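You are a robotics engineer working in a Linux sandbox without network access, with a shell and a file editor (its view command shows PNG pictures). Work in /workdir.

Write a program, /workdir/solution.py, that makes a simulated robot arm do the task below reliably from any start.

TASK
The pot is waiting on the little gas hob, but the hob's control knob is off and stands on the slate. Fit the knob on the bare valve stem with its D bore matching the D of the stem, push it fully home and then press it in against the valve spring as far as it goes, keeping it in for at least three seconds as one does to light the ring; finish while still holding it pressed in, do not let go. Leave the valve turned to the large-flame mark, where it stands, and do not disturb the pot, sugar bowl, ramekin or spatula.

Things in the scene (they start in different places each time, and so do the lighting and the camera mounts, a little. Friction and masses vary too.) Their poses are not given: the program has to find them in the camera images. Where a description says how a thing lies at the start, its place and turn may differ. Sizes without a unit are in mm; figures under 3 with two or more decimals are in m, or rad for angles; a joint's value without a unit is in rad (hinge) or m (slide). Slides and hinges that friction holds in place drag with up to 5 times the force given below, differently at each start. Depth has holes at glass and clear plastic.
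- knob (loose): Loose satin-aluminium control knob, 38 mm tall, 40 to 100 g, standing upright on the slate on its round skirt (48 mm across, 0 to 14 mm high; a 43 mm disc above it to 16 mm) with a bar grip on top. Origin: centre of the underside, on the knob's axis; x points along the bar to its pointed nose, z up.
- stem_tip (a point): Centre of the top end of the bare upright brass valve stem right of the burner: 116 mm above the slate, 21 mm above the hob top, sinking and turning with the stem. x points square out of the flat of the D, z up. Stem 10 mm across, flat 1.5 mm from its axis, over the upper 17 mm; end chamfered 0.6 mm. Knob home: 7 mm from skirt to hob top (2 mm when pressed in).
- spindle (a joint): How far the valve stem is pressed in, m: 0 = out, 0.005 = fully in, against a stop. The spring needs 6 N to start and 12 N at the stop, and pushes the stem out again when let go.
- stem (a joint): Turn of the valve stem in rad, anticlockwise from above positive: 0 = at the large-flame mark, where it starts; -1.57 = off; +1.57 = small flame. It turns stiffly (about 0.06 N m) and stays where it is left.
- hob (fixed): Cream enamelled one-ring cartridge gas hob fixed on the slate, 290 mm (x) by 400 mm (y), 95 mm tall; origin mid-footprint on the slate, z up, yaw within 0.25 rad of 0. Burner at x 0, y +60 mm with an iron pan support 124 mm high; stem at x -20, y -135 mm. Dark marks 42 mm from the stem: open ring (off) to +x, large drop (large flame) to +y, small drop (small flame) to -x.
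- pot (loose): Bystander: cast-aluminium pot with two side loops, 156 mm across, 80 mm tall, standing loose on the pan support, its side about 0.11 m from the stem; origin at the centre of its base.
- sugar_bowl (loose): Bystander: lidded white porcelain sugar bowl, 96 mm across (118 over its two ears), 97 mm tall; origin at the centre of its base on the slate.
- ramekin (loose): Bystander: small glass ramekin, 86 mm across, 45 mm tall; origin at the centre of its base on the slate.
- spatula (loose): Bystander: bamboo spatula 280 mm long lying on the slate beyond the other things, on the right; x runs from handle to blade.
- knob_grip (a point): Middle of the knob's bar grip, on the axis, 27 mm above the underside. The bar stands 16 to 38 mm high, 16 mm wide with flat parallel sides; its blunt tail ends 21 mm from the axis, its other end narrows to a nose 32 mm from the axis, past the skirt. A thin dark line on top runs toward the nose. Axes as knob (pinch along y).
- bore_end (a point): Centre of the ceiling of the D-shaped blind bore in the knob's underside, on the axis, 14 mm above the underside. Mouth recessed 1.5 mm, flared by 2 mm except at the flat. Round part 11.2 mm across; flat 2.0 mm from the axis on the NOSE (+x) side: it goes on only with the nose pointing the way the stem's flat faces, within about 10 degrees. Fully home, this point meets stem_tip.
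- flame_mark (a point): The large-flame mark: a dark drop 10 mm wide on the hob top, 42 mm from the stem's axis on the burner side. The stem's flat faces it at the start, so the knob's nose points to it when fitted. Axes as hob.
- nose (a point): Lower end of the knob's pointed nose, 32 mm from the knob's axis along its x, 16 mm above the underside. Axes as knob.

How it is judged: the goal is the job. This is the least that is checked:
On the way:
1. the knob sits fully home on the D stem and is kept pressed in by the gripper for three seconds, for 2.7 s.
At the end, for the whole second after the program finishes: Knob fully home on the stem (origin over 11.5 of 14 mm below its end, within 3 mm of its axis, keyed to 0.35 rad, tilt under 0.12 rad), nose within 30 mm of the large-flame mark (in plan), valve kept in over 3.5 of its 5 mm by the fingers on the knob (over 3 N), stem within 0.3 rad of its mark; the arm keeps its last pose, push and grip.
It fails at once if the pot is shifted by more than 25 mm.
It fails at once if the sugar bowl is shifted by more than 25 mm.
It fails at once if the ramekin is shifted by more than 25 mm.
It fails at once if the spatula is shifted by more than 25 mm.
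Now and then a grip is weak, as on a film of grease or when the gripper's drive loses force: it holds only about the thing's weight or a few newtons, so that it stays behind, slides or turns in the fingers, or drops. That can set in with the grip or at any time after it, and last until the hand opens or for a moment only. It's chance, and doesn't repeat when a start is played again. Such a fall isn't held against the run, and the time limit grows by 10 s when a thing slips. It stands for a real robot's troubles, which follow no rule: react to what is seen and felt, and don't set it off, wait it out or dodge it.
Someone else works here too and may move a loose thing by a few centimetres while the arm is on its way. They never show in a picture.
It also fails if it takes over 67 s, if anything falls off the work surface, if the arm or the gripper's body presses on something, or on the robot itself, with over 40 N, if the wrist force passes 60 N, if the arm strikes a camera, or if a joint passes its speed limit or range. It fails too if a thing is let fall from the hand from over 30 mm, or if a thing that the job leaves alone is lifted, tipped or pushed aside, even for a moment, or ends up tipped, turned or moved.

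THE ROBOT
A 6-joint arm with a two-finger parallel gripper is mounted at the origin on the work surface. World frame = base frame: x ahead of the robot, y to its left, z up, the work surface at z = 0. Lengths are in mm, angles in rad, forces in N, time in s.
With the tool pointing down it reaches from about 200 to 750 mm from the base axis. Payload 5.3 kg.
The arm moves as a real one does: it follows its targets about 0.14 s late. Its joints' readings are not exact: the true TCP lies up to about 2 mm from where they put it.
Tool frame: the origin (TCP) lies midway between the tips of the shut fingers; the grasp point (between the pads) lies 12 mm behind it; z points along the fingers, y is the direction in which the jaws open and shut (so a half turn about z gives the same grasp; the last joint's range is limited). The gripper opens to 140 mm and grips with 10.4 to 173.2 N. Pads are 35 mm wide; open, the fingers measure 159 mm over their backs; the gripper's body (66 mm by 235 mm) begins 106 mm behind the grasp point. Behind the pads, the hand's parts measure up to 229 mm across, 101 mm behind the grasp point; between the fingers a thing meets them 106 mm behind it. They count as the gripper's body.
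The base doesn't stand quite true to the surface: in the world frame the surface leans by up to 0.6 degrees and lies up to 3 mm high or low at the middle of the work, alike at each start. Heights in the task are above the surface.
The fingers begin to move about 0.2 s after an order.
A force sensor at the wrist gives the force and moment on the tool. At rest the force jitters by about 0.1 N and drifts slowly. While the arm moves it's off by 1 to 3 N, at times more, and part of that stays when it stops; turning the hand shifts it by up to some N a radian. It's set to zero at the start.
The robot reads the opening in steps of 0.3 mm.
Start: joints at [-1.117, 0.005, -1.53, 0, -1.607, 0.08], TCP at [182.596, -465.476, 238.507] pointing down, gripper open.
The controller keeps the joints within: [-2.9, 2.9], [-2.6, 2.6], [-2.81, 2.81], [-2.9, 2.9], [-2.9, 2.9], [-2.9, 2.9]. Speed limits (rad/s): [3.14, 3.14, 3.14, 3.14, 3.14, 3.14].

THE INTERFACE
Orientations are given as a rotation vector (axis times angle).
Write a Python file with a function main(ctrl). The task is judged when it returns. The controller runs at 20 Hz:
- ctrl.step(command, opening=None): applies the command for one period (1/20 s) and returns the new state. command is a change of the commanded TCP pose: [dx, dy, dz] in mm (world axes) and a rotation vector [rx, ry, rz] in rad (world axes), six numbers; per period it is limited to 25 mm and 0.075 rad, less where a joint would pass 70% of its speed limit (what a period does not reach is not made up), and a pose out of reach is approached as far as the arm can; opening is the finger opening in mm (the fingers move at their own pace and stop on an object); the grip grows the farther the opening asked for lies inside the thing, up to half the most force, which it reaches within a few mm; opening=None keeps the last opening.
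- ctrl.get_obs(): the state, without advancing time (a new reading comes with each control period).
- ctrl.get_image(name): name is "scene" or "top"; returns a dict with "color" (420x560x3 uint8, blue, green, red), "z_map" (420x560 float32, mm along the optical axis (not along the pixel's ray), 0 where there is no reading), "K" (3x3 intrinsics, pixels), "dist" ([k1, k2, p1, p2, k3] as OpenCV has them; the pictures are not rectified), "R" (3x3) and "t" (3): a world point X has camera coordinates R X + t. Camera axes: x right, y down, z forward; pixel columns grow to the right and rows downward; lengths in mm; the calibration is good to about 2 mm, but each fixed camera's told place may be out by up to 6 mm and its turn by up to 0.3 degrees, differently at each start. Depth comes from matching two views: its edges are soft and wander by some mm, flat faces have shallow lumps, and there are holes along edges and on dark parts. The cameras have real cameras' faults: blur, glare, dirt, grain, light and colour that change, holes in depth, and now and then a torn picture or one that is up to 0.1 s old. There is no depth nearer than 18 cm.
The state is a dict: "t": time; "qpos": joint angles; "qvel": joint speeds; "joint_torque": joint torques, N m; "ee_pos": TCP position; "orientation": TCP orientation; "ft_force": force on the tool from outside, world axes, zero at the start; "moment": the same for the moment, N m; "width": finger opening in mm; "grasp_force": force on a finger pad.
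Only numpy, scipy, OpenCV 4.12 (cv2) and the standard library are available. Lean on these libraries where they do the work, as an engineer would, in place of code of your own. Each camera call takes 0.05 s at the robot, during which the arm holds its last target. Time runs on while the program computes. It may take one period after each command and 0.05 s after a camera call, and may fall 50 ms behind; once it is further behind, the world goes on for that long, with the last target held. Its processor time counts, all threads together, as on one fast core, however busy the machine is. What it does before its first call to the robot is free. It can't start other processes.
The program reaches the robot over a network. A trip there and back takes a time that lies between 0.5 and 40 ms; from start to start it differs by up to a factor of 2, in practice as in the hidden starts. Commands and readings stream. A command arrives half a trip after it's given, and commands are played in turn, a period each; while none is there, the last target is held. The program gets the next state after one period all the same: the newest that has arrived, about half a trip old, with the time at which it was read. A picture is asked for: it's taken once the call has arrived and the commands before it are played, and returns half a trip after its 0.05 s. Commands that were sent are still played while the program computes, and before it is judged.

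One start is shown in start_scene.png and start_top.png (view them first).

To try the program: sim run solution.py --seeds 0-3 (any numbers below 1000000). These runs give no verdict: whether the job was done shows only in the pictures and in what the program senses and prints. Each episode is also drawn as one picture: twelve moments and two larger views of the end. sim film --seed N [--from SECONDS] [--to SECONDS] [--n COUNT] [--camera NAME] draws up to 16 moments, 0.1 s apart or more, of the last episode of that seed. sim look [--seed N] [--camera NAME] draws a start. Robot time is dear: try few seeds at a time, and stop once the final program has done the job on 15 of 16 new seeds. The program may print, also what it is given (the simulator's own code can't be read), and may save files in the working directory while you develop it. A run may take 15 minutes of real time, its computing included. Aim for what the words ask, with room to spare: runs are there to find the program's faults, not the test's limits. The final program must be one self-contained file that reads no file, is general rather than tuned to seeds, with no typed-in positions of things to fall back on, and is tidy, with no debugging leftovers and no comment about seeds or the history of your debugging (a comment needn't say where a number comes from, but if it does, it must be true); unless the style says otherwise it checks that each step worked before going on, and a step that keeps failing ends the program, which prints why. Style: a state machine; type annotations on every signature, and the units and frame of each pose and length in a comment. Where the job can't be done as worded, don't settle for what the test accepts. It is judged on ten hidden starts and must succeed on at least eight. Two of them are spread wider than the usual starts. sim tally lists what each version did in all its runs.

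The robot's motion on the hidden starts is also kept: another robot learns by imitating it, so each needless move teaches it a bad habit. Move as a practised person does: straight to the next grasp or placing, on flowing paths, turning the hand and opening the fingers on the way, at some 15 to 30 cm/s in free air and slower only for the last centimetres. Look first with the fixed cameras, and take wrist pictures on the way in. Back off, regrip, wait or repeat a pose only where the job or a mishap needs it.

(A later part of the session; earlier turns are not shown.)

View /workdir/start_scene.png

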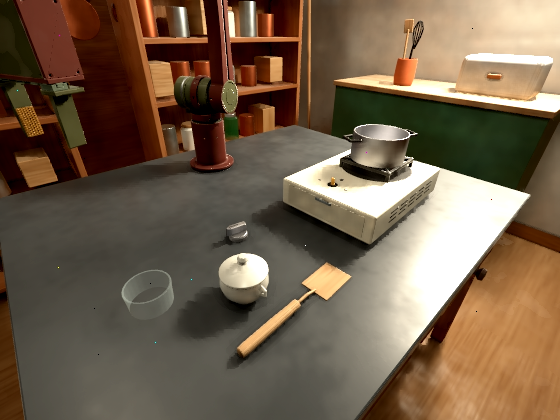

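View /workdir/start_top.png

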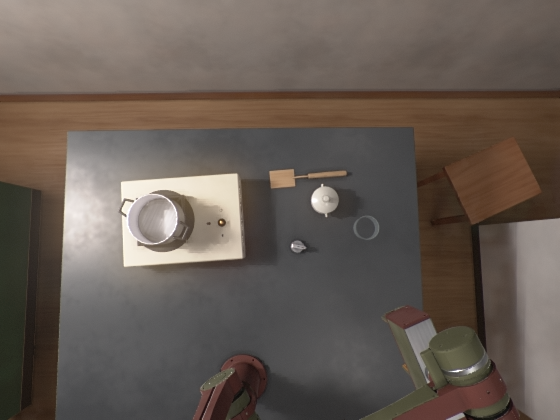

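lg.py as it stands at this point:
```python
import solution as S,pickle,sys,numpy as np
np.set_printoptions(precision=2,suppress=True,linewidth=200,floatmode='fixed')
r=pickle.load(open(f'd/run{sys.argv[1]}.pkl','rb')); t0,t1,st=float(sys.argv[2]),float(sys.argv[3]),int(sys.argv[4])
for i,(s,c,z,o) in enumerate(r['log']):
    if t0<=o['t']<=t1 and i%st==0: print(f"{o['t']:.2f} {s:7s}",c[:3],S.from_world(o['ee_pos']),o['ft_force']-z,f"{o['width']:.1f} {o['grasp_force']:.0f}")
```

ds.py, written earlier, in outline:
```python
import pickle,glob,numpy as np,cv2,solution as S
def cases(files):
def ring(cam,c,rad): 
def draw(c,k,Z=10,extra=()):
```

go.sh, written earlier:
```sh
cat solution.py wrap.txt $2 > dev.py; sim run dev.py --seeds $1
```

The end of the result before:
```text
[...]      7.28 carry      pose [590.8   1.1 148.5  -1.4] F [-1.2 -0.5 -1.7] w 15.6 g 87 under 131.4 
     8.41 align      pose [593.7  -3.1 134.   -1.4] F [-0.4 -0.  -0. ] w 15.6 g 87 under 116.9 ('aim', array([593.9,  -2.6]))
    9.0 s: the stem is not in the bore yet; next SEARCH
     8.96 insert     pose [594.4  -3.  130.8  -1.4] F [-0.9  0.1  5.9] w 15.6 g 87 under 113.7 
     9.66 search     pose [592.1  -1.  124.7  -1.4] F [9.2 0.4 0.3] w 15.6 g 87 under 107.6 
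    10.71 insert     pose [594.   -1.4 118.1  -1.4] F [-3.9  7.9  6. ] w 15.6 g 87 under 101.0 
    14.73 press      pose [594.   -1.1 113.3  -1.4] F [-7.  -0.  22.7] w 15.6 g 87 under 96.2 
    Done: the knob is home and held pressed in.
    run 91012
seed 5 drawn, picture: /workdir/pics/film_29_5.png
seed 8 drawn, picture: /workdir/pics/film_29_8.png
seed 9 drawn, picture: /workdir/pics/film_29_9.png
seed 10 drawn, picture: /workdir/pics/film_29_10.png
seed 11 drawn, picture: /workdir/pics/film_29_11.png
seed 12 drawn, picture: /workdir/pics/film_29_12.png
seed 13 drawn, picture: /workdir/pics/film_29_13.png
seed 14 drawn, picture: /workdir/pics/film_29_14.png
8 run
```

```bash
cd /workdir; python3 lg.py 52558 5.6 8.8 2; python3 lg.py 52558 20.8 25.2 2;python3 lg.py 52558 26.5 28.3 2; python3 ds.py 'd/run*.pkl'; cat > fa.py <<'E'
from ds import *
import sys
ims=[]
for f in sys.argv[1:]:
  c=next(cases([f'd/run{f}.pkl'])); P=[p for p in c['r']['pics'] if p[0]=='find_again']
  for j in range(len(P)-1):
    if P[j][1]=='scene' and P[j+1][1]=='scene' and (j==0 or P[j][2]['t']-P[j-1][2]['t']>2):
        v=S.View(c['view'].camera,[P[j][3],P[j+1][3]]); hand=S.from_world(P[j][2]['ee_pos']); print(f,hand)
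        for ft in S.knob_candidates(S.standing_points(v,hand),c['hob']):
            s=S.fit_knob(v,ft); print('  ',ft,s)
        w=v.camera.window(hand-[0,0,35],80); z=v.depth[w]
        a=cv2.applyColorMap(np.clip((z-np.median(z)+100)*1.5,0,255).astype(np.uint8),cv2.COLORMAP_TURBO); a[z==0]=0
        ims.append(cv2.resize(np.vstack([v.colour(w).astype(np.uint8),a]),(400,800),interpolation=cv2.INTER_NEAREST))
cv2.imwrite('b.png',np.hstack(ims))
E
python3 fa.py 61725 91319 52558
```

View /workdir/b.png

View /workdir/a.png

```text
5.68 grasp   [ 577.26 -235.01   16.83] [ 577.19 -235.42   24.07] [ 0.23  0.42 -1.63] 37.9 0
5.78 grasp   [ 577.26 -235.01   16.50] [ 577.07 -235.37   19.36] [ 1.05  0.82 -1.87] 37.9 0
5.88 grasp   [ 577.26 -235.01   16.50] [ 577.10 -235.38   17.42] [ 0.62  0.67 -0.86] 37.9 0
5.98 grasp   [ 577.26 -235.01   16.50] [ 577.29 -235.44   17.11] [ 0.49  0.83 -0.70] 37.9 0
6.08 grasp   [ 577.26 -235.01   16.50] [ 577.38 -235.46   17.10] [ 0.56  0.63 -0.82] 37.9 0
6.18 grasp   [ 577.26 -235.01   16.50] [ 577.36 -235.47   17.08] [ 0.60  0.67 -0.77] 27.9 0
6.28 grasp   [ 577.26 -235.01   16.50] [ 577.33 -235.47   17.08] [ 0.49  0.68 -0.32] 15.6 87
6.38 carry   [ 577.26 -235.01   18.03] [ 577.33 -235.47   17.07] [ 0.56  0.59 -0.38] 15.6 87
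6.48 carry   [ 577.26 -235.01   27.00] [ 577.35 -235.45   17.07] [ 0.58  0.71 -0.23] 15.6 87
6.58 carry   [ 577.26 -235.01   46.03] [ 576.68 -235.24   17.18] [ 2.10  0.34 -3.32] 15.6 87
6.68 carry   [ 577.26 -235.01   72.50] [ 572.94 -234.07   25.82] [-1.25  0.49 -5.84] 15.6 87
6.78 carry   [ 577.18 -234.09  100.50] [ 573.94 -234.56   47.47] [ 2.15 -0.07 -3.44] 15.6 87
6.88 carry   [ 576.69 -228.23  127.06] [ 574.77 -235.02   74.03] [-0.22  0.60 -3.05] 15.6 87
6.98 carry   [ 575.54 -214.77  146.29] [ 574.50 -234.22  101.39] [ 0.55 -2.45 -2.36] 15.6 87
7.08 carry   [ 573.75 -193.65  155.46] [ 574.01 -226.74  125.22] [ 0.55 -2.30 -0.42] 15.6 87
7.18 carry   [ 571.53 -167.43  157.08] [ 573.33 -211.27  141.55] [-1.05 -0.30 -1.78] 15.6 87
7.28 carry   [ 569.22 -140.16  157.08] [ 575.06 -189.66  152.15] [ 0.69 -0.31 -0.19] 15.6 87
7.38 carry   [ 566.91 -112.90  157.08] [ 573.14 -163.29  154.65] [ 1.06 -1.38 -0.82] 15.6 87
7.48 carry   [564.59 -85.64 157.08] [ 569.83 -135.63  155.01] [ 0.35  0.17 -0.10] 15.6 87
7.58 carry   [562.28 -58.38 157.08] [ 566.45 -107.90  155.07] [ 0.04 -0.74 -1.78] 15.6 87
7.68 carry   [559.97 -31.12 157.08] [563.29 -80.35 155.13] [ 0.80  1.44 -2.07] 15.6 87
7.78 carry   [557.66  -3.89 157.08] [560.38 -52.89 155.18] [ 1.41  0.74 -0.57] 15.6 87
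7.88 carry   [555.53  21.28 156.76] [558.23 -25.56 155.18] [ 1.30  2.20 -2.01] 15.6 87
7.98 carry   [553.91  40.35 154.87] [556.22   0.90 155.12] [ 0.95  0.61 -1.20] 15.6 87
8.08 carry   [552.96  51.51 152.04] [554.33  23.69 154.19] [ 0.19  1.68 -1.98] 15.6 87
8.18 carry   [552.62  55.55 149.22] [552.85  40.07 152.13] [ 0.93  3.02 -2.43] 15.6 87
8.28 carry   [552.59  55.89 147.37] [552.06  49.16 149.97] [ 0.07  2.48 -2.33] 15.6 87
8.38 carry   [552.59  55.89 147.08] [551.95  52.85 147.90] [ 0.48  1.42 -2.13] 15.6 87
8.48 carry   [552.59  55.89 147.08] [552.12  53.75 146.50] [ 0.65  0.68 -2.08] 15.6 87
8.58 carry   [552.59  55.89 147.08] [552.17  54.24 146.17] [ 0.75  0.69 -2.16] 15.6 87
8.68 carry   [552.59  55.89 147.08] [552.36  54.86 146.72] [ 0.85  0.71 -1.66] 15.6 87
20.84 press   [555.01  53.64 113.28] [555.71  53.35 116.50] [-6.15  1.00 22.61] 15.6 87
20.94 press   [555.01  53.64 113.28] [555.70  53.35 116.49] [-6.09  1.06 22.68] 15.6 87
21.04 press   [555.01  53.64 113.28] [555.69  53.35 116.49] [-6.14  0.95 22.68] 15.6 87
21.14 set_down [555.15  53.62 114.82] [555.71  53.34 116.50] [-6.17  1.06 22.76] 15.6 87
21.24 set_down [558.24  53.19 123.57] [555.69  53.35 116.49] [-6.20  1.08 22.69] 15.6 87
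21.34 set_down [568.11  51.81 137.95] [555.87  53.21 117.25] [-9.12  2.80  8.03] 15.6 87
21.44 set_down [586.02  49.32 150.35] [556.51  52.32 124.03] [-25.21  11.20  -6.13] 15.6 87
21.54 set_down [608.17  46.23 154.72] [560.24  51.83 132.15] [-25.85  10.37  -7.21] 15.6 87
21.64 set_down [626.71  43.64 153.74] [593.25  48.89 146.16] [ 2.16 -0.85  2.05] 15.6 87
21.74 set_down [637.29  42.17 150.91] [614.20  45.41 150.11] [ 0.57 -0.90  0.99] 15.6 87
21.84 set_down [640.86  41.67 146.38] [629.16  42.86 148.63] [ 1.94 -0.54  0.26] 15.6 87
21.94 set_down [641.08  41.64 140.66] [636.93  41.39 145.47] [0.70 0.07 0.29] 15.6 87
22.04 set_down [641.08  41.64 134.75] [638.21  40.70 141.98] [-0.14 -0.06 -0.75] 15.6 87
22.14 set_down [641.08  41.64 129.70] [639.32  40.69 139.72] [-0.54 -0.63 -0.52] 15.6 87
22.24 set_down [641.08  41.64 126.23] [642.28  41.09 136.42] [ 0.61 -0.00  0.37] 15.6 87
22.34 set_down [641.08  41.64 124.50] [642.16  41.09 131.37] [ 0.10  0.02 -0.27] 15.6 87
22.44 set_down [641.08  41.64 124.09] [641.72  41.03 127.64] [-0.17  0.07 -0.44] 15.6 87
22.54 set_down [641.08  41.64 124.08] [641.45  40.97 125.76] [-0.12  0.13 -0.44] 15.6 87
22.64 set_down [641.08  41.64 123.48] [641.36  40.94 125.12] [-0.02 -0.13  0.12] 15.6 87
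22.74 set_down [641.08  41.64 122.28] [641.34  40.91 124.73] [0.19 0.06 0.36] 15.6 87
22.84 set_down [641.08  41.64 121.08] [641.31  40.92 123.77] [0.26 0.05 0.46] 15.6 87
22.94 set_down [641.08  41.64 119.88] [641.23  40.91 122.51] [0.16 0.01 0.30] 15.6 87
23.04 set_down [641.08  41.64 118.68] [641.20  40.91 121.26] [0.09 0.04 0.25] 15.6 87
23.14 set_down [641.08  41.64 117.48] [641.19  40.89 120.02] [0.11 0.16 0.44] 15.6 87
23.24 set_down [641.08  41.64 116.28] [641.19  40.90 118.81] [-0.13 -0.06  0.17] 15.6 87
23.34 set_down [641.08  41.64 115.08] [641.19  40.89 117.60] [ 0.39 -0.21 -0.01] 15.6 87
23.44 set_down [641.08  41.64 113.88] [641.20  40.91 116.41] [ 0.22 -0.54  0.29] 15.6 87
23.54 set_down [641.08  41.64 112.68] [641.22  40.88 115.34] [-0.90 -0.44  5.97] 15.6 87
23.64 set_down [641.08  41.64 115.34] [641.27  40.87 115.19] [-3.23 -0.53 13.29] 15.6 87
23.74 set_down [641.08  41.64 115.34] [641.27  40.85 115.20] [-3.33 -0.55 13.24] 15.6 87
23.84 set_down [641.08  41.64 115.34] [641.32  40.87 115.13] [ 2.32 -0.08  2.79] 16.8 0
23.94 set_down [641.08  41.64 115.34] [641.26  40.88 115.08] [ 0.14 -0.48  1.43] 33.8 0
24.04 set_down [641.08  41.64 115.34] [641.22  40.88 115.02] [-0.35 -0.16  0.24] 37.3 0
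24.14 find_again [641.08  41.64 115.54] [641.27  40.88 115.09] [ 0.20 -0.19  1.86] 37.9 0
24.24 find_again [641.08  41.64 120.14] [641.24  40.88 115.05] [-0.19 -0.15  0.89] 37.9 0
24.34 find_again [641.08  41.64 132.55] [641.20  40.89 115.19] [ 1.73 -0.19 -0.89] 37.9 0
24.44 find_again [641.08  41.64 146.87] [639.72  41.27 120.53] [-0.15  0.50  0.05] 37.9 0
24.54 find_again [641.08  41.64 155.52] [639.68  41.17 131.69] [-0.22 -0.10  0.19] 37.9 0
24.64 find_again [641.08  41.64 157.00] [640.61  41.15 144.85] [ 0.21 -0.58  2.21] 37.9 0
24.74 find_again [641.08  41.64 157.00] [641.25  41.16 152.85] [ 0.26 -0.86  2.40] 37.9 0
24.84 find_again [641.08  41.64 157.00] [641.14  41.12 155.50] [-0.18  0.05  1.75] 37.9 0
25.20 reach   [641.07  41.64 157.00] [641.05  41.11 157.22] [ 0.08 -0.06  1.13] 37.9 0
26.58 grasp   [639.95  42.23 111.50] [640.07  42.26 115.90] [ 0.34  0.71 -0.63] 37.9 0
26.68 grasp   [639.95  42.23 111.50] [639.95  42.27 113.17] [ 0.03  0.20 -0.73] 37.9 0
26.78 grasp   [639.95  42.23 111.50] [640.02  42.28 112.40] [-0.17  0.28 -0.05] 37.9 0
26.88 grasp   [639.95  42.23 111.50] [640.05  42.28 112.18] [-0.10  0.41 -0.00] 37.9 0
26.98 grasp   [639.95  42.23 111.50] [640.06  42.29 112.08] [-0.14  0.46  0.05] 36.8 0
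27.08 grasp   [639.95  42.23 111.50] [640.07  42.28 112.05] [1.25 0.25 0.41] 16.2 0
27.18 carry   [639.95  42.23 111.71] [640.05  42.29 112.04] [-0.40  0.27  0.51] 15.6 87
27.28 carry   [639.28  42.33 116.30] [640.03  42.29 112.03] [-0.25  0.35  0.51] 15.6 87
27.38 carry   [634.04  43.15 129.26] [640.04  42.29 112.05] [-0.25  0.30  0.44] 15.6 87
27.48 carry   [621.25  45.15 144.89] [636.32  42.27 114.19] [ 1.42 -0.18 -4.66] 15.6 87
27.58 carry   [600.93  48.33 154.89] [629.32  43.64 129.21] [ 2.27 -1.25 -0.28] 15.6 87
27.68 carry   [578.92  51.77 156.13] [616.49  46.45 145.21] [ 1.86 -1.11  0.37] 15.6 87
27.78 carry   [562.77  54.30 153.74] [596.55  49.82 152.95] [0.47 0.41 0.10] 15.6 87
27.88 carry   [554.64  55.57 150.80] [574.63  52.45 154.07] [-0.82  0.72  0.50] 15.6 87
27.98 carry   [552.62  55.89 148.26] [559.99  54.28 152.15] [-1.58  0.47 -0.34] 15.6 87
28.08 carry   [552.59  55.89 147.08] [554.06  55.36 149.57] [-0.77  0.54 -1.68] 15.6 87
28.18 carry   [552.59  55.89 147.05] [552.57  55.72 147.69] [-0.75  0.12 -1.52] 15.6 87
12444.0  [ 0.3 -2.1 -0.6  0.5  0.4 -1.9 -0.1] [ 0.9 -0.7  1.4]
52558.0 [-3.2  3.4  0.7]
52558.1 [-3.5  1.2  2.7]
52558.2  [ 1.6  0.9  1.3  0.1  1.7 -3.1  1.7] [ 1.8 -1.3  0.2]
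54270.0  [ 0.2  0.2 -0.2 -0.5  1.8  0.5 -1.3] [1.7 0.9 0.7]
55609.0  [-0.7 -1.6  1.7  0.5  0.4  0.5 -2.1] [ 1.2 -1.4  0.5]
61725.0  [-0.3  0.1 -0.1 -1.3  0.2  4.2 -1. ] [ 2.  -0.2 -2.6]
91012.0  [ 3.2 -0.3  1.5  0.6  1.4 -3.7  1. ] [ 2.3 -0.2 -0.8]
91319.0  [-0.  -0.  -1.1 -0.6  0.7  1.2 -0.1] [ 0.3 -0.2 -2.5]
93717.0  [ 1.  -1.1  0.1  0.7  0.1 -0.7  3.3] [ 0.3  0.9 -1.1]
mean [ 0.7 -0.5  0.3 -0.   0.9 -0.4  0.2] sd [1.2 1.  1.  0.7 0.6 2.4 1.7]
61725 [ 414.3 -211.1   62.4]
   [564.7  56.9 102. ] None
   [ 432.8 -204.3    0. ] Sighting(poses=[array([ 422.6, -194.6,    0. ,    5.6]), array([ 424.7, -196.4,    0. ,    2.5])], lead=np.float64(5.01112472890145), quality=np.float32(0.9610083))
91319 [ 481.3 -278.4   60. ]
   [595.1 -10.  102. ] None
   [ 468.1 -293.7    0. ] None
52558 [ 592.1 -208.6   60.1]
   [556.7  51.5 102. ] None
   [ 578.2 -236.9    0. ] Sighting(poses=[array([ 574.4, -234.5,    0. ,    2.7]), array([ 573.7, -233.8,    0. ,    5.9])], lead=np.float64(45.13876690424627), quality=np.float32(0.9448477))
52558 [641.   41.1 156.5]
   [556.7  51.5 102. ] None
   [642.   36.8  95. ] Sighting(poses=[array([637.1,  42.7,  95. ,   1.4]), array([635.6,  43.7,  95. ,   4.6])], lead=np.float64(42.880310201849625), quality=np.float32(0.9676876))
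52558 [641.   40.6 156.6]
   [556.7  51.5 102. ] None
   [641.6  38.2  95. ] Sighting(poses=[array([637.3,  41.3,  95. ,   1.4]), array([635.2,  41.3,  95. ,   4.7])], lead=np.float64(9.660655839628816), quality=np.float32(0.9651542))
```

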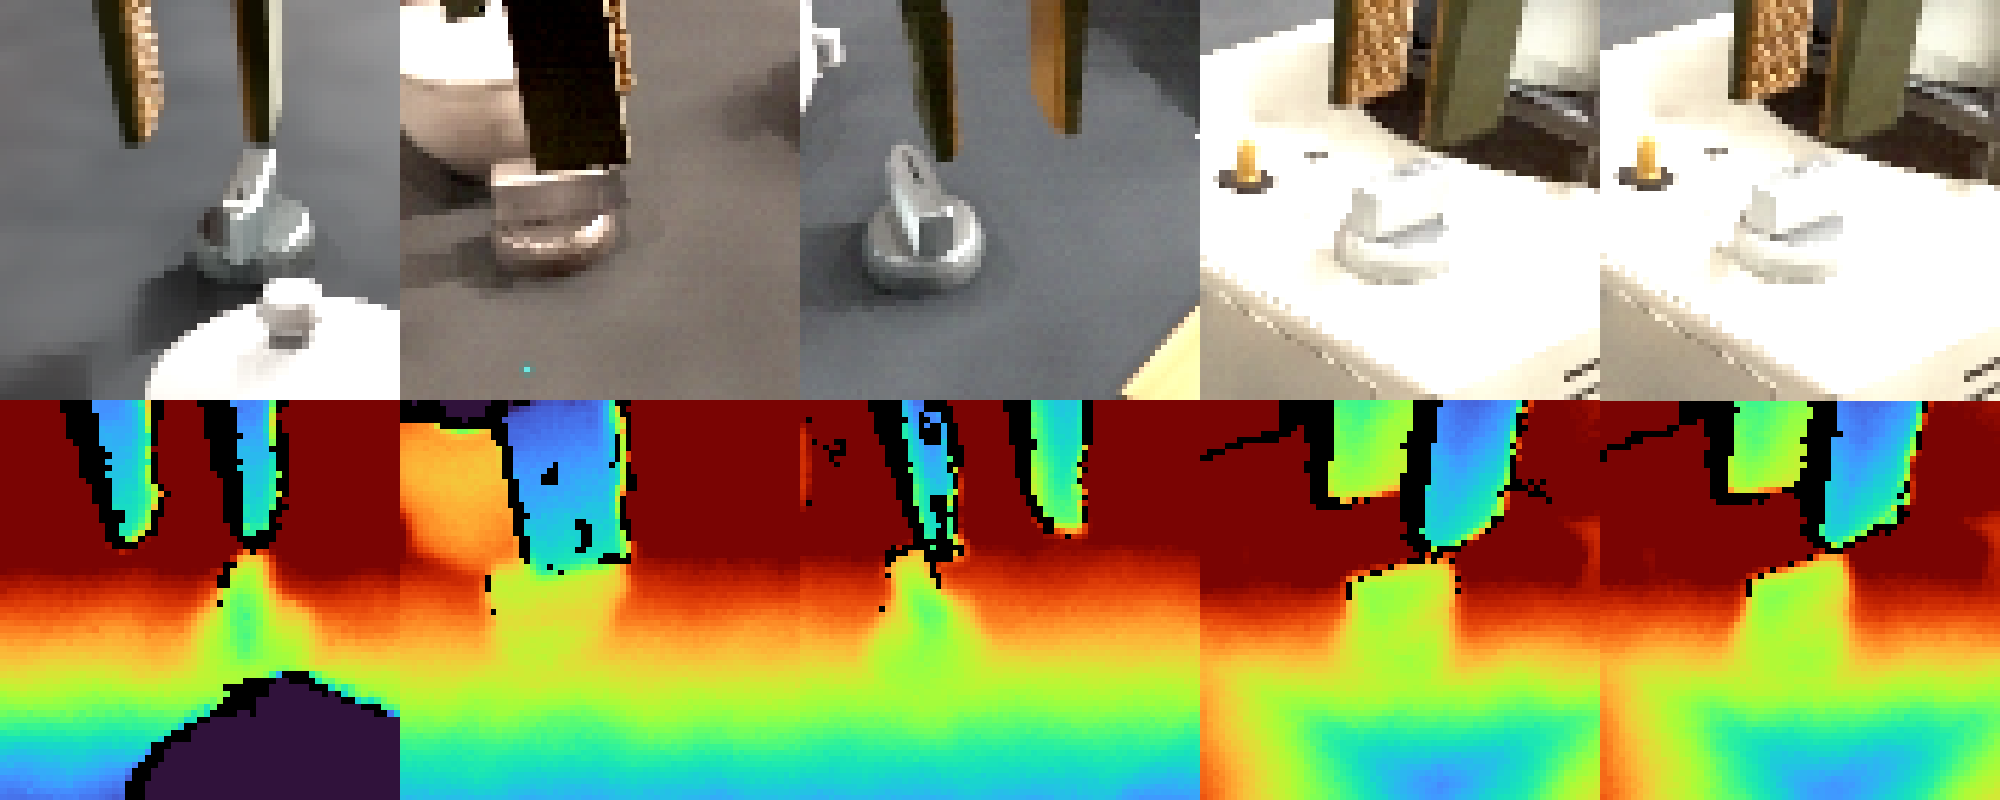

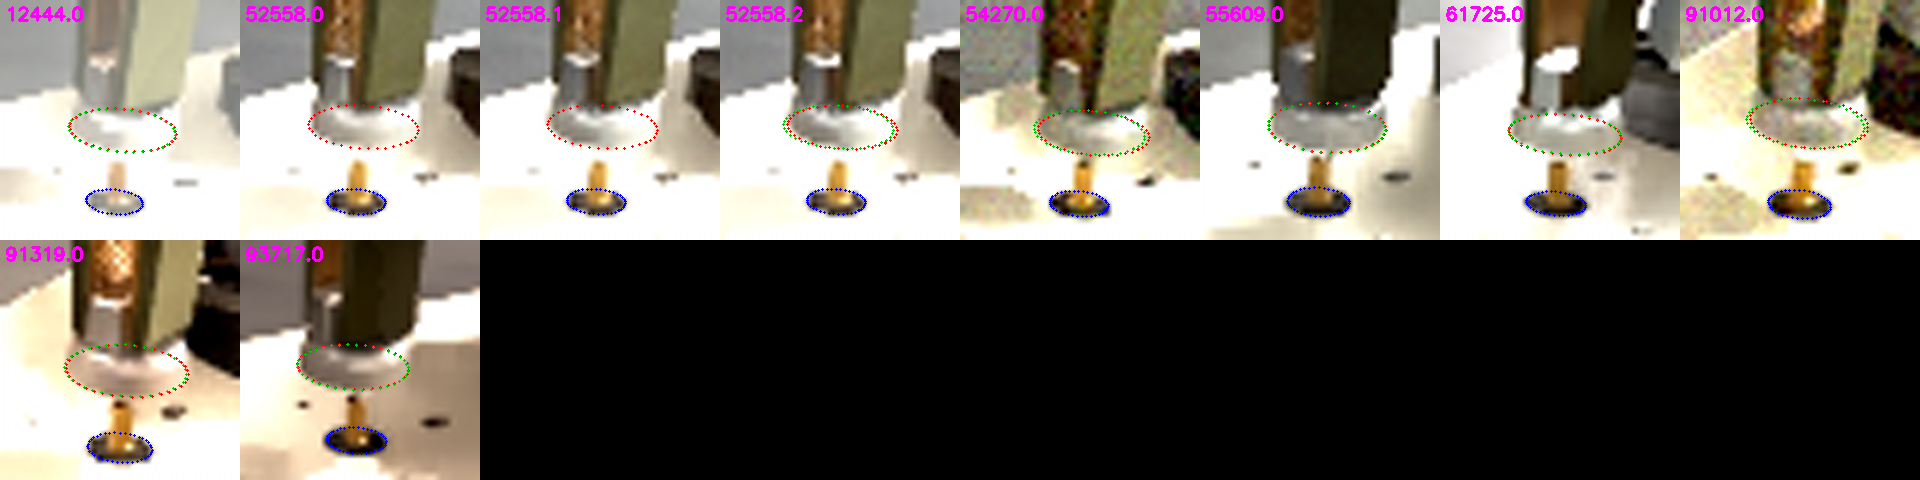

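```bash
cd /workdir; python3 lg.py 52558 8.7 11.9 1; python3 lg.py 52558 28.2 30.6 2; cp d/run52558.pkl d/old/x52558.pkl; sh go.sh 13 | cut -c1-190; sim tally | tail -8
```

```text
8.99 align   [552.59  55.89 147.08] [552.57  55.66 147.57] [ 0.56  0.49 -1.92] 15.6 87
9.04 align   [553.71  54.89 147.03] [552.58  55.71 147.60] [-0.06 -0.02  0.07] 15.6 87
9.09 align   [554.81  53.87 146.68] [552.59  55.69 147.60] [-0.03 -0.12 -0.07] 15.6 87
9.14 align   [555.92  52.87 145.86] [552.61  55.69 147.62] [-0.04 -0.08  0.08] 15.6 87
9.19 align   [555.93  52.86 144.51] [552.61  55.69 147.61] [-0.11  0.10 -0.00] 15.6 87
9.24 align   [555.93  52.86 142.69] [552.62  55.66 147.60] [-1.67  0.87  0.16] 15.6 87
9.29 align   [555.93  52.86 140.58] [553.46  55.48 147.61] [-0.46 -0.01  0.08] 15.6 87
9.34 align   [555.79  52.72 138.47] [554.54  55.28 147.38] [-0.79 -0.20  0.02] 15.6 87
9.39 align   [555.35  52.48 136.65] [555.74  55.11 146.68] [-0.85 -0.01 -0.05] 15.6 87
9.44 align   [554.48  52.56 135.30] [557.10  54.92 145.72] [0.65 0.52 1.61] 15.6 87
9.49 align   [553.99  53.01 134.48] [557.57  54.54 143.94] [0.37 0.14 0.45] 15.6 87
9.54 align   [553.88  53.24 134.14] [557.04  54.10 141.66] [ 0.14 -0.64 -0.02] 15.6 87
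9.59 align   [553.84  53.37 134.08] [556.16  53.78 139.50] [-0.33  0.12 -0.15] 15.6 87
9.64 align   [553.87  53.49 134.08] [555.40  53.64 137.82] [-0.36  0.20 -0.23] 15.6 87
9.69 align   [555.01  53.64 134.08] [554.88  53.55 136.65] [-0.22 -0.06 -0.10] 15.6 87
9.74 insert  [555.01  53.64 133.38] [554.61  53.50 135.92] [-0.40  0.17  0.27] 15.6 87
9.79 insert  [555.01  53.64 132.68] [554.64  53.48 135.33] [-0.07  0.26  0.63] 15.6 87
9.84 insert  [555.01  53.64 131.98] [554.71  53.43 134.63] [-0.02  0.19  0.08] 15.6 87
9.89 insert  [555.01  53.64 131.28] [554.96  53.41 134.09] [0.02 0.05 0.13] 15.6 87
9.94 insert  [555.01  53.64 130.58] [555.36  53.44 133.68] [0.47 0.15 1.13] 15.9 65
9.99 insert  [555.01  53.64 129.88] [555.39  53.42 132.96] [-0.21  0.15  0.22] 15.9 12
10.04 insert  [555.01  53.64 129.18] [555.31  53.39 132.19] [-0.26  0.11  0.48] 15.9 8
10.09 insert  [555.01  53.64 128.48] [555.22  53.36 131.39] [0.07 0.16 0.05] 15.6 87
10.14 insert  [555.01  53.64 127.78] [555.16  53.35 130.63] [ 0.14 -0.17  0.04] 15.6 87
10.19 insert  [555.01  53.64 127.08] [555.14  53.35 129.91] [-0.14  0.27  0.10] 15.6 87
10.24 insert  [555.01  53.64 126.38] [555.12  53.36 129.19] [0.17 0.27 0.19] 15.6 87
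10.29 insert  [555.01  53.64 125.68] [555.08  53.35 128.48] [-0.20  0.17  0.26] 15.6 87
10.34 insert  [555.01  53.64 124.98] [555.08  53.36 127.78] [-0.26 -0.10  0.42] 15.6 87
10.39 insert  [555.01  53.64 124.28] [555.08  53.37 127.08] [-0.13 -0.12  0.32] 15.6 87
10.44 insert  [555.01  53.64 123.58] [555.07  53.38 126.39] [-0.12  0.06  0.18] 15.6 87
10.49 insert  [555.01  53.64 122.88] [555.08  53.38 125.68] [-0.07 -0.08  0.46] 15.6 87
10.54 insert  [555.01  53.64 122.18] [555.06  53.39 124.98] [-0.42 -0.01  0.47] 15.6 87
10.59 insert  [555.01  53.64 121.48] [555.05  53.40 124.27] [-0.13 -0.23  0.38] 15.6 87
10.64 insert  [555.01  53.64 120.78] [555.06  53.41 123.59] [-0.03 -0.17  0.20] 15.6 87
10.69 insert  [555.01  53.64 120.08] [555.05  53.41 122.88] [0.06 0.05 0.27] 15.6 87
10.74 insert  [555.01  53.64 119.38] [555.05  53.41 122.19] [-0.04  0.15  0.04] 15.6 87
10.79 insert  [555.01  53.64 118.68] [555.12  53.42 121.68] [-0.99  0.12  5.41] 15.6 87
10.84 insert  [555.01  53.64 117.98] [555.26  53.45 121.35] [-0.90  0.11  6.10] 15.6 87
10.89 press   [555.01  53.64 117.53] [555.39  53.49 120.84] [-1.19  0.07  6.67] 15.6 87
10.94 press   [555.01  53.64 117.08] [555.43  53.49 120.25] [-1.45 -0.02  7.47] 15.6 87
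10.99 press   [555.01  53.64 116.63] [555.44  53.50 119.70] [-1.52 -0.20  7.91] 15.6 87
11.04 press   [555.01  53.64 116.18] [555.45  53.51 119.24] [-1.58  0.22  8.38] 15.6 87
11.09 press   [555.01  53.64 115.75] [555.54  53.40 118.85] [-1.66  1.24  9.10] 15.6 87
11.14 press   [555.01  53.64 115.36] [555.62  53.32 118.50] [-1.81  1.45  9.19] 15.6 87
11.19 press   [555.01  53.64 114.97] [555.61  53.34 118.11] [-1.88  1.28  9.77] 15.6 87
11.24 press   [555.01  53.64 114.61] [555.61  53.33 117.73] [-2.06  1.36 10.29] 15.6 87
11.29 press   [555.01  53.64 114.27] [555.61  53.35 117.38] [-2.17  1.37 10.72] 15.6 87
11.34 press   [555.01  53.64 113.96] [555.61  53.34 117.06] [-2.32  1.07 11.06] 15.6 87
11.39 press   [555.01  53.64 113.66] [555.62  53.34 116.74] [-2.38  1.00 11.37] 15.6 87
11.44 press   [555.01  53.64 113.38] [555.65  53.35 116.64] [-3.56  1.17 16.01] 15.6 87
11.49 press   [555.01  53.64 113.28] [555.67  53.33 116.59] [-4.47  1.15 18.26] 15.6 87
11.54 press   [555.01  53.64 113.28] [555.69  53.35 116.55] [-5.13  1.06 20.26] 15.6 87
11.59 press   [555.01  53.64 113.28] [555.69  53.36 116.51] [-5.74  1.11 21.70] 15.6 87
11.64 press   [555.01  53.64 113.28] [555.70  53.36 116.51] [-5.90  1.15 22.35] 15.6 87
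11.69 press   [555.01  53.64 113.28] [555.70  53.36 116.50] [-6.06  1.13 22.55] 15.6 87
11.74 press   [555.01  53.64 113.28] [555.71  53.35 116.50] [-6.17  1.04 22.74] 15.6 87
11.79 press   [555.01  53.64 113.28] [555.69  53.36 116.49] [-6.12  1.02 22.76] 15.6 87
11.84 press   [555.01  53.64 113.28] [555.69  53.34 116.49] [-6.26  1.08 22.79] 15.6 87
11.89 press   [555.01  53.64 113.28] [555.71  53.35 116.50] [-6.08  1.02 22.63] 15.6 87
28.54 align   [553.75  54.94 146.99] [552.54  55.80 147.41] [ 0.54 -0.07  0.62] 15.6 87
28.64 align   [556.07  53.04 145.83] [552.59  55.81 147.45] [ 0.12 -0.03  0.93] 15.9 65
28.74 align   [556.42  52.72 142.66] [552.88  55.87 147.43] [ 0.33 -0.31  0.66] 15.9 6
28.84 align   [556.31  52.60 138.43] [554.41  55.39 147.02] [0.04 0.08 0.79] 15.6 87
28.94 align   [555.40  52.28 135.26] [557.03  54.98 145.26] [0.78 0.20 0.69] 15.6 87
29.04 align   [554.42  52.96 134.10] [557.86  54.27 141.78] [1.01 0.00 1.05] 15.6 87
29.14 align   [554.34  53.17 134.05] [556.23  53.70 137.98] [ 0.52 -0.11  0.12] 15.6 87
29.24 insert  [555.50  53.48 133.35] [555.24  53.54 136.01] [0.07 0.20 0.45] 15.6 87
29.34 insert  [555.51  53.51 131.95] [555.51  53.69 134.83] [0.93 3.58 0.28] 15.6 87
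29.44 insert  [555.61  53.92 130.55] [556.12  53.80 133.82] [1.16 3.97 1.73] 15.6 87
29.54 insert  [555.65  54.34 129.15] [555.88  53.84 132.25] [0.03 5.60 1.36] 15.6 87
29.64 insert  [555.64  54.94 127.75] [555.82  53.86 130.72] [-0.35  6.26  1.64] 15.6 87
29.74 insert  [555.60  55.54 126.35] [555.81  53.87 129.29] [-0.53  6.57  2.15] 15.6 87
29.84 insert  [555.53  56.13 124.95] [555.80  53.88 127.87] [-0.70  6.34  1.65] 15.6 87
29.94 insert  [555.48  56.73 123.55] [555.77  53.89 126.43] [-0.77  6.04  1.95] 15.6 87
30.04 insert  [555.40  57.32 122.15] [555.76  53.89 125.01] [-0.86  5.71  1.82] 15.6 87
30.14 insert  [555.32  57.91 120.75] [555.77  53.91 123.63] [-0.86  4.44  4.24] 15.6 87
30.24 press   [555.29  58.08 119.60] [555.76  54.08 122.75] [-1.42  0.19  7.38] 15.6 87
30.34 press   [555.29  58.08 118.70] [555.77  54.18 121.63] [-1.69 -0.94  8.14] 15.6 87
30.44 press   [555.29  58.08 117.84] [555.79  54.27 120.78] [-1.78 -1.32  9.17] 15.6 87
30.54 press   [555.29  58.08 117.08] [555.80  54.28 120.02] [-2.25 -1.36  9.96] 15.6 87
seed 13: ran (16.36 s, 0.47 s of it while the program computed)
  peaks (forces smoothed over 0.04 s; joint_speed as a share of its limit): {'wrist_N': 21.58, 'joint_speed': 0.54}; upsets: ['knob was moved 32 mm at 2.3 s']
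  printed:
     0.87 survey     pose [ 184.4 -467.1  239.    -1.2] F [0. 0. 0.] w 140.2 g 0 under 239.0 (array([ 591.8, -207.9,    0. ]), 157, array([552.6,  55.9]), array([-2.8,  0.5]))
    3.5 s: the knob has been moved; next FIND_AGAIN
     3.54 reach      pose [ 594.2 -208.8   84.8   -0.4] F [ 0.   0.3 -1.2] w 37.9 g 0 under 84.8 
     3.92 find_again pose [ 592.  -208.5   60.4   -0.4] F [ 0.2 -0.2 -0.6] w 37.9 g 0 under 60.4 (array([ 577.4, -234.7,    0. ]), 158, array([552.6,  55.9]), array([-2.8,  0.5]))
     4.96 reach      pose [ 579.3 -235.2   90.8   -0.4] F [-0.3 -0.4  1.2] w 37.9 g 0 under 90.8 
     6.26 grasp      pose [ 577.4 -235.2   17.1   -0.4] F [ 0.5  0.8 -1. ] w 15.6 g 87 under 0.0 
     8.66 carry      pose [552.3  54.8 146.7  -1.7] F [ 1.   1.  -2.2] w 15.6 g 87 under 129.6 
     9.67 align      pose [554.5  53.6 136.6  -1.7] F [-0.   0.1 -0.4] w 15.6 g 87 under 119.5 ('aim', array([554.8,  53.7]))
    11.02 insert     pose [555.   53.5 118.5  -1.7] F [-1.1  0.8  6.1] w 15.6 g 87 under 101.4 
    15.03 press      pose [555.6  53.2 113.6  -1.7] F [-5.5  0.6 21.9] w 15.6 g 87 under 96.5 
    Done: the knob is home and held pressed in.
    run 52558
seed 13 drawn, picture: /workdir/pics/film_30_13.png
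1 run
version 1, cap.py: 8 runs, on seeds 0-7; peak wrist force 0 N, highest fall 0 mm, largest shift of a thing to be left alone 0 mm
version 2, ex1.py: 1 runs, on seeds 0; peak wrist force 10 N, highest fall 0 mm, largest shift of a thing to be left alone 0 mm
version 3, ex1.py: 1 runs, on seeds 0; peak wrist force 10 N, highest fall 0 mm, largest shift of a thing to be left alone 0 mm
version 4, dev.py: 3 runs, on seeds 0-2; peak wrist force 24 N, highest fall 0 mm, largest shift of a thing to be left alone 0 mm
version 5, dev.py: 8 runs, on seeds 0-7; peak wrist force 36 N, highest fall 0 mm, largest shift of a thing to be left alone 0 mm
version 6, dev.py: 9 runs, on seeds 5,8-14; peak wrist force 50 N, highest fall 0 mm, largest shift of a thing to be left alone 0 mm
The program as it stands hasn't run.
```

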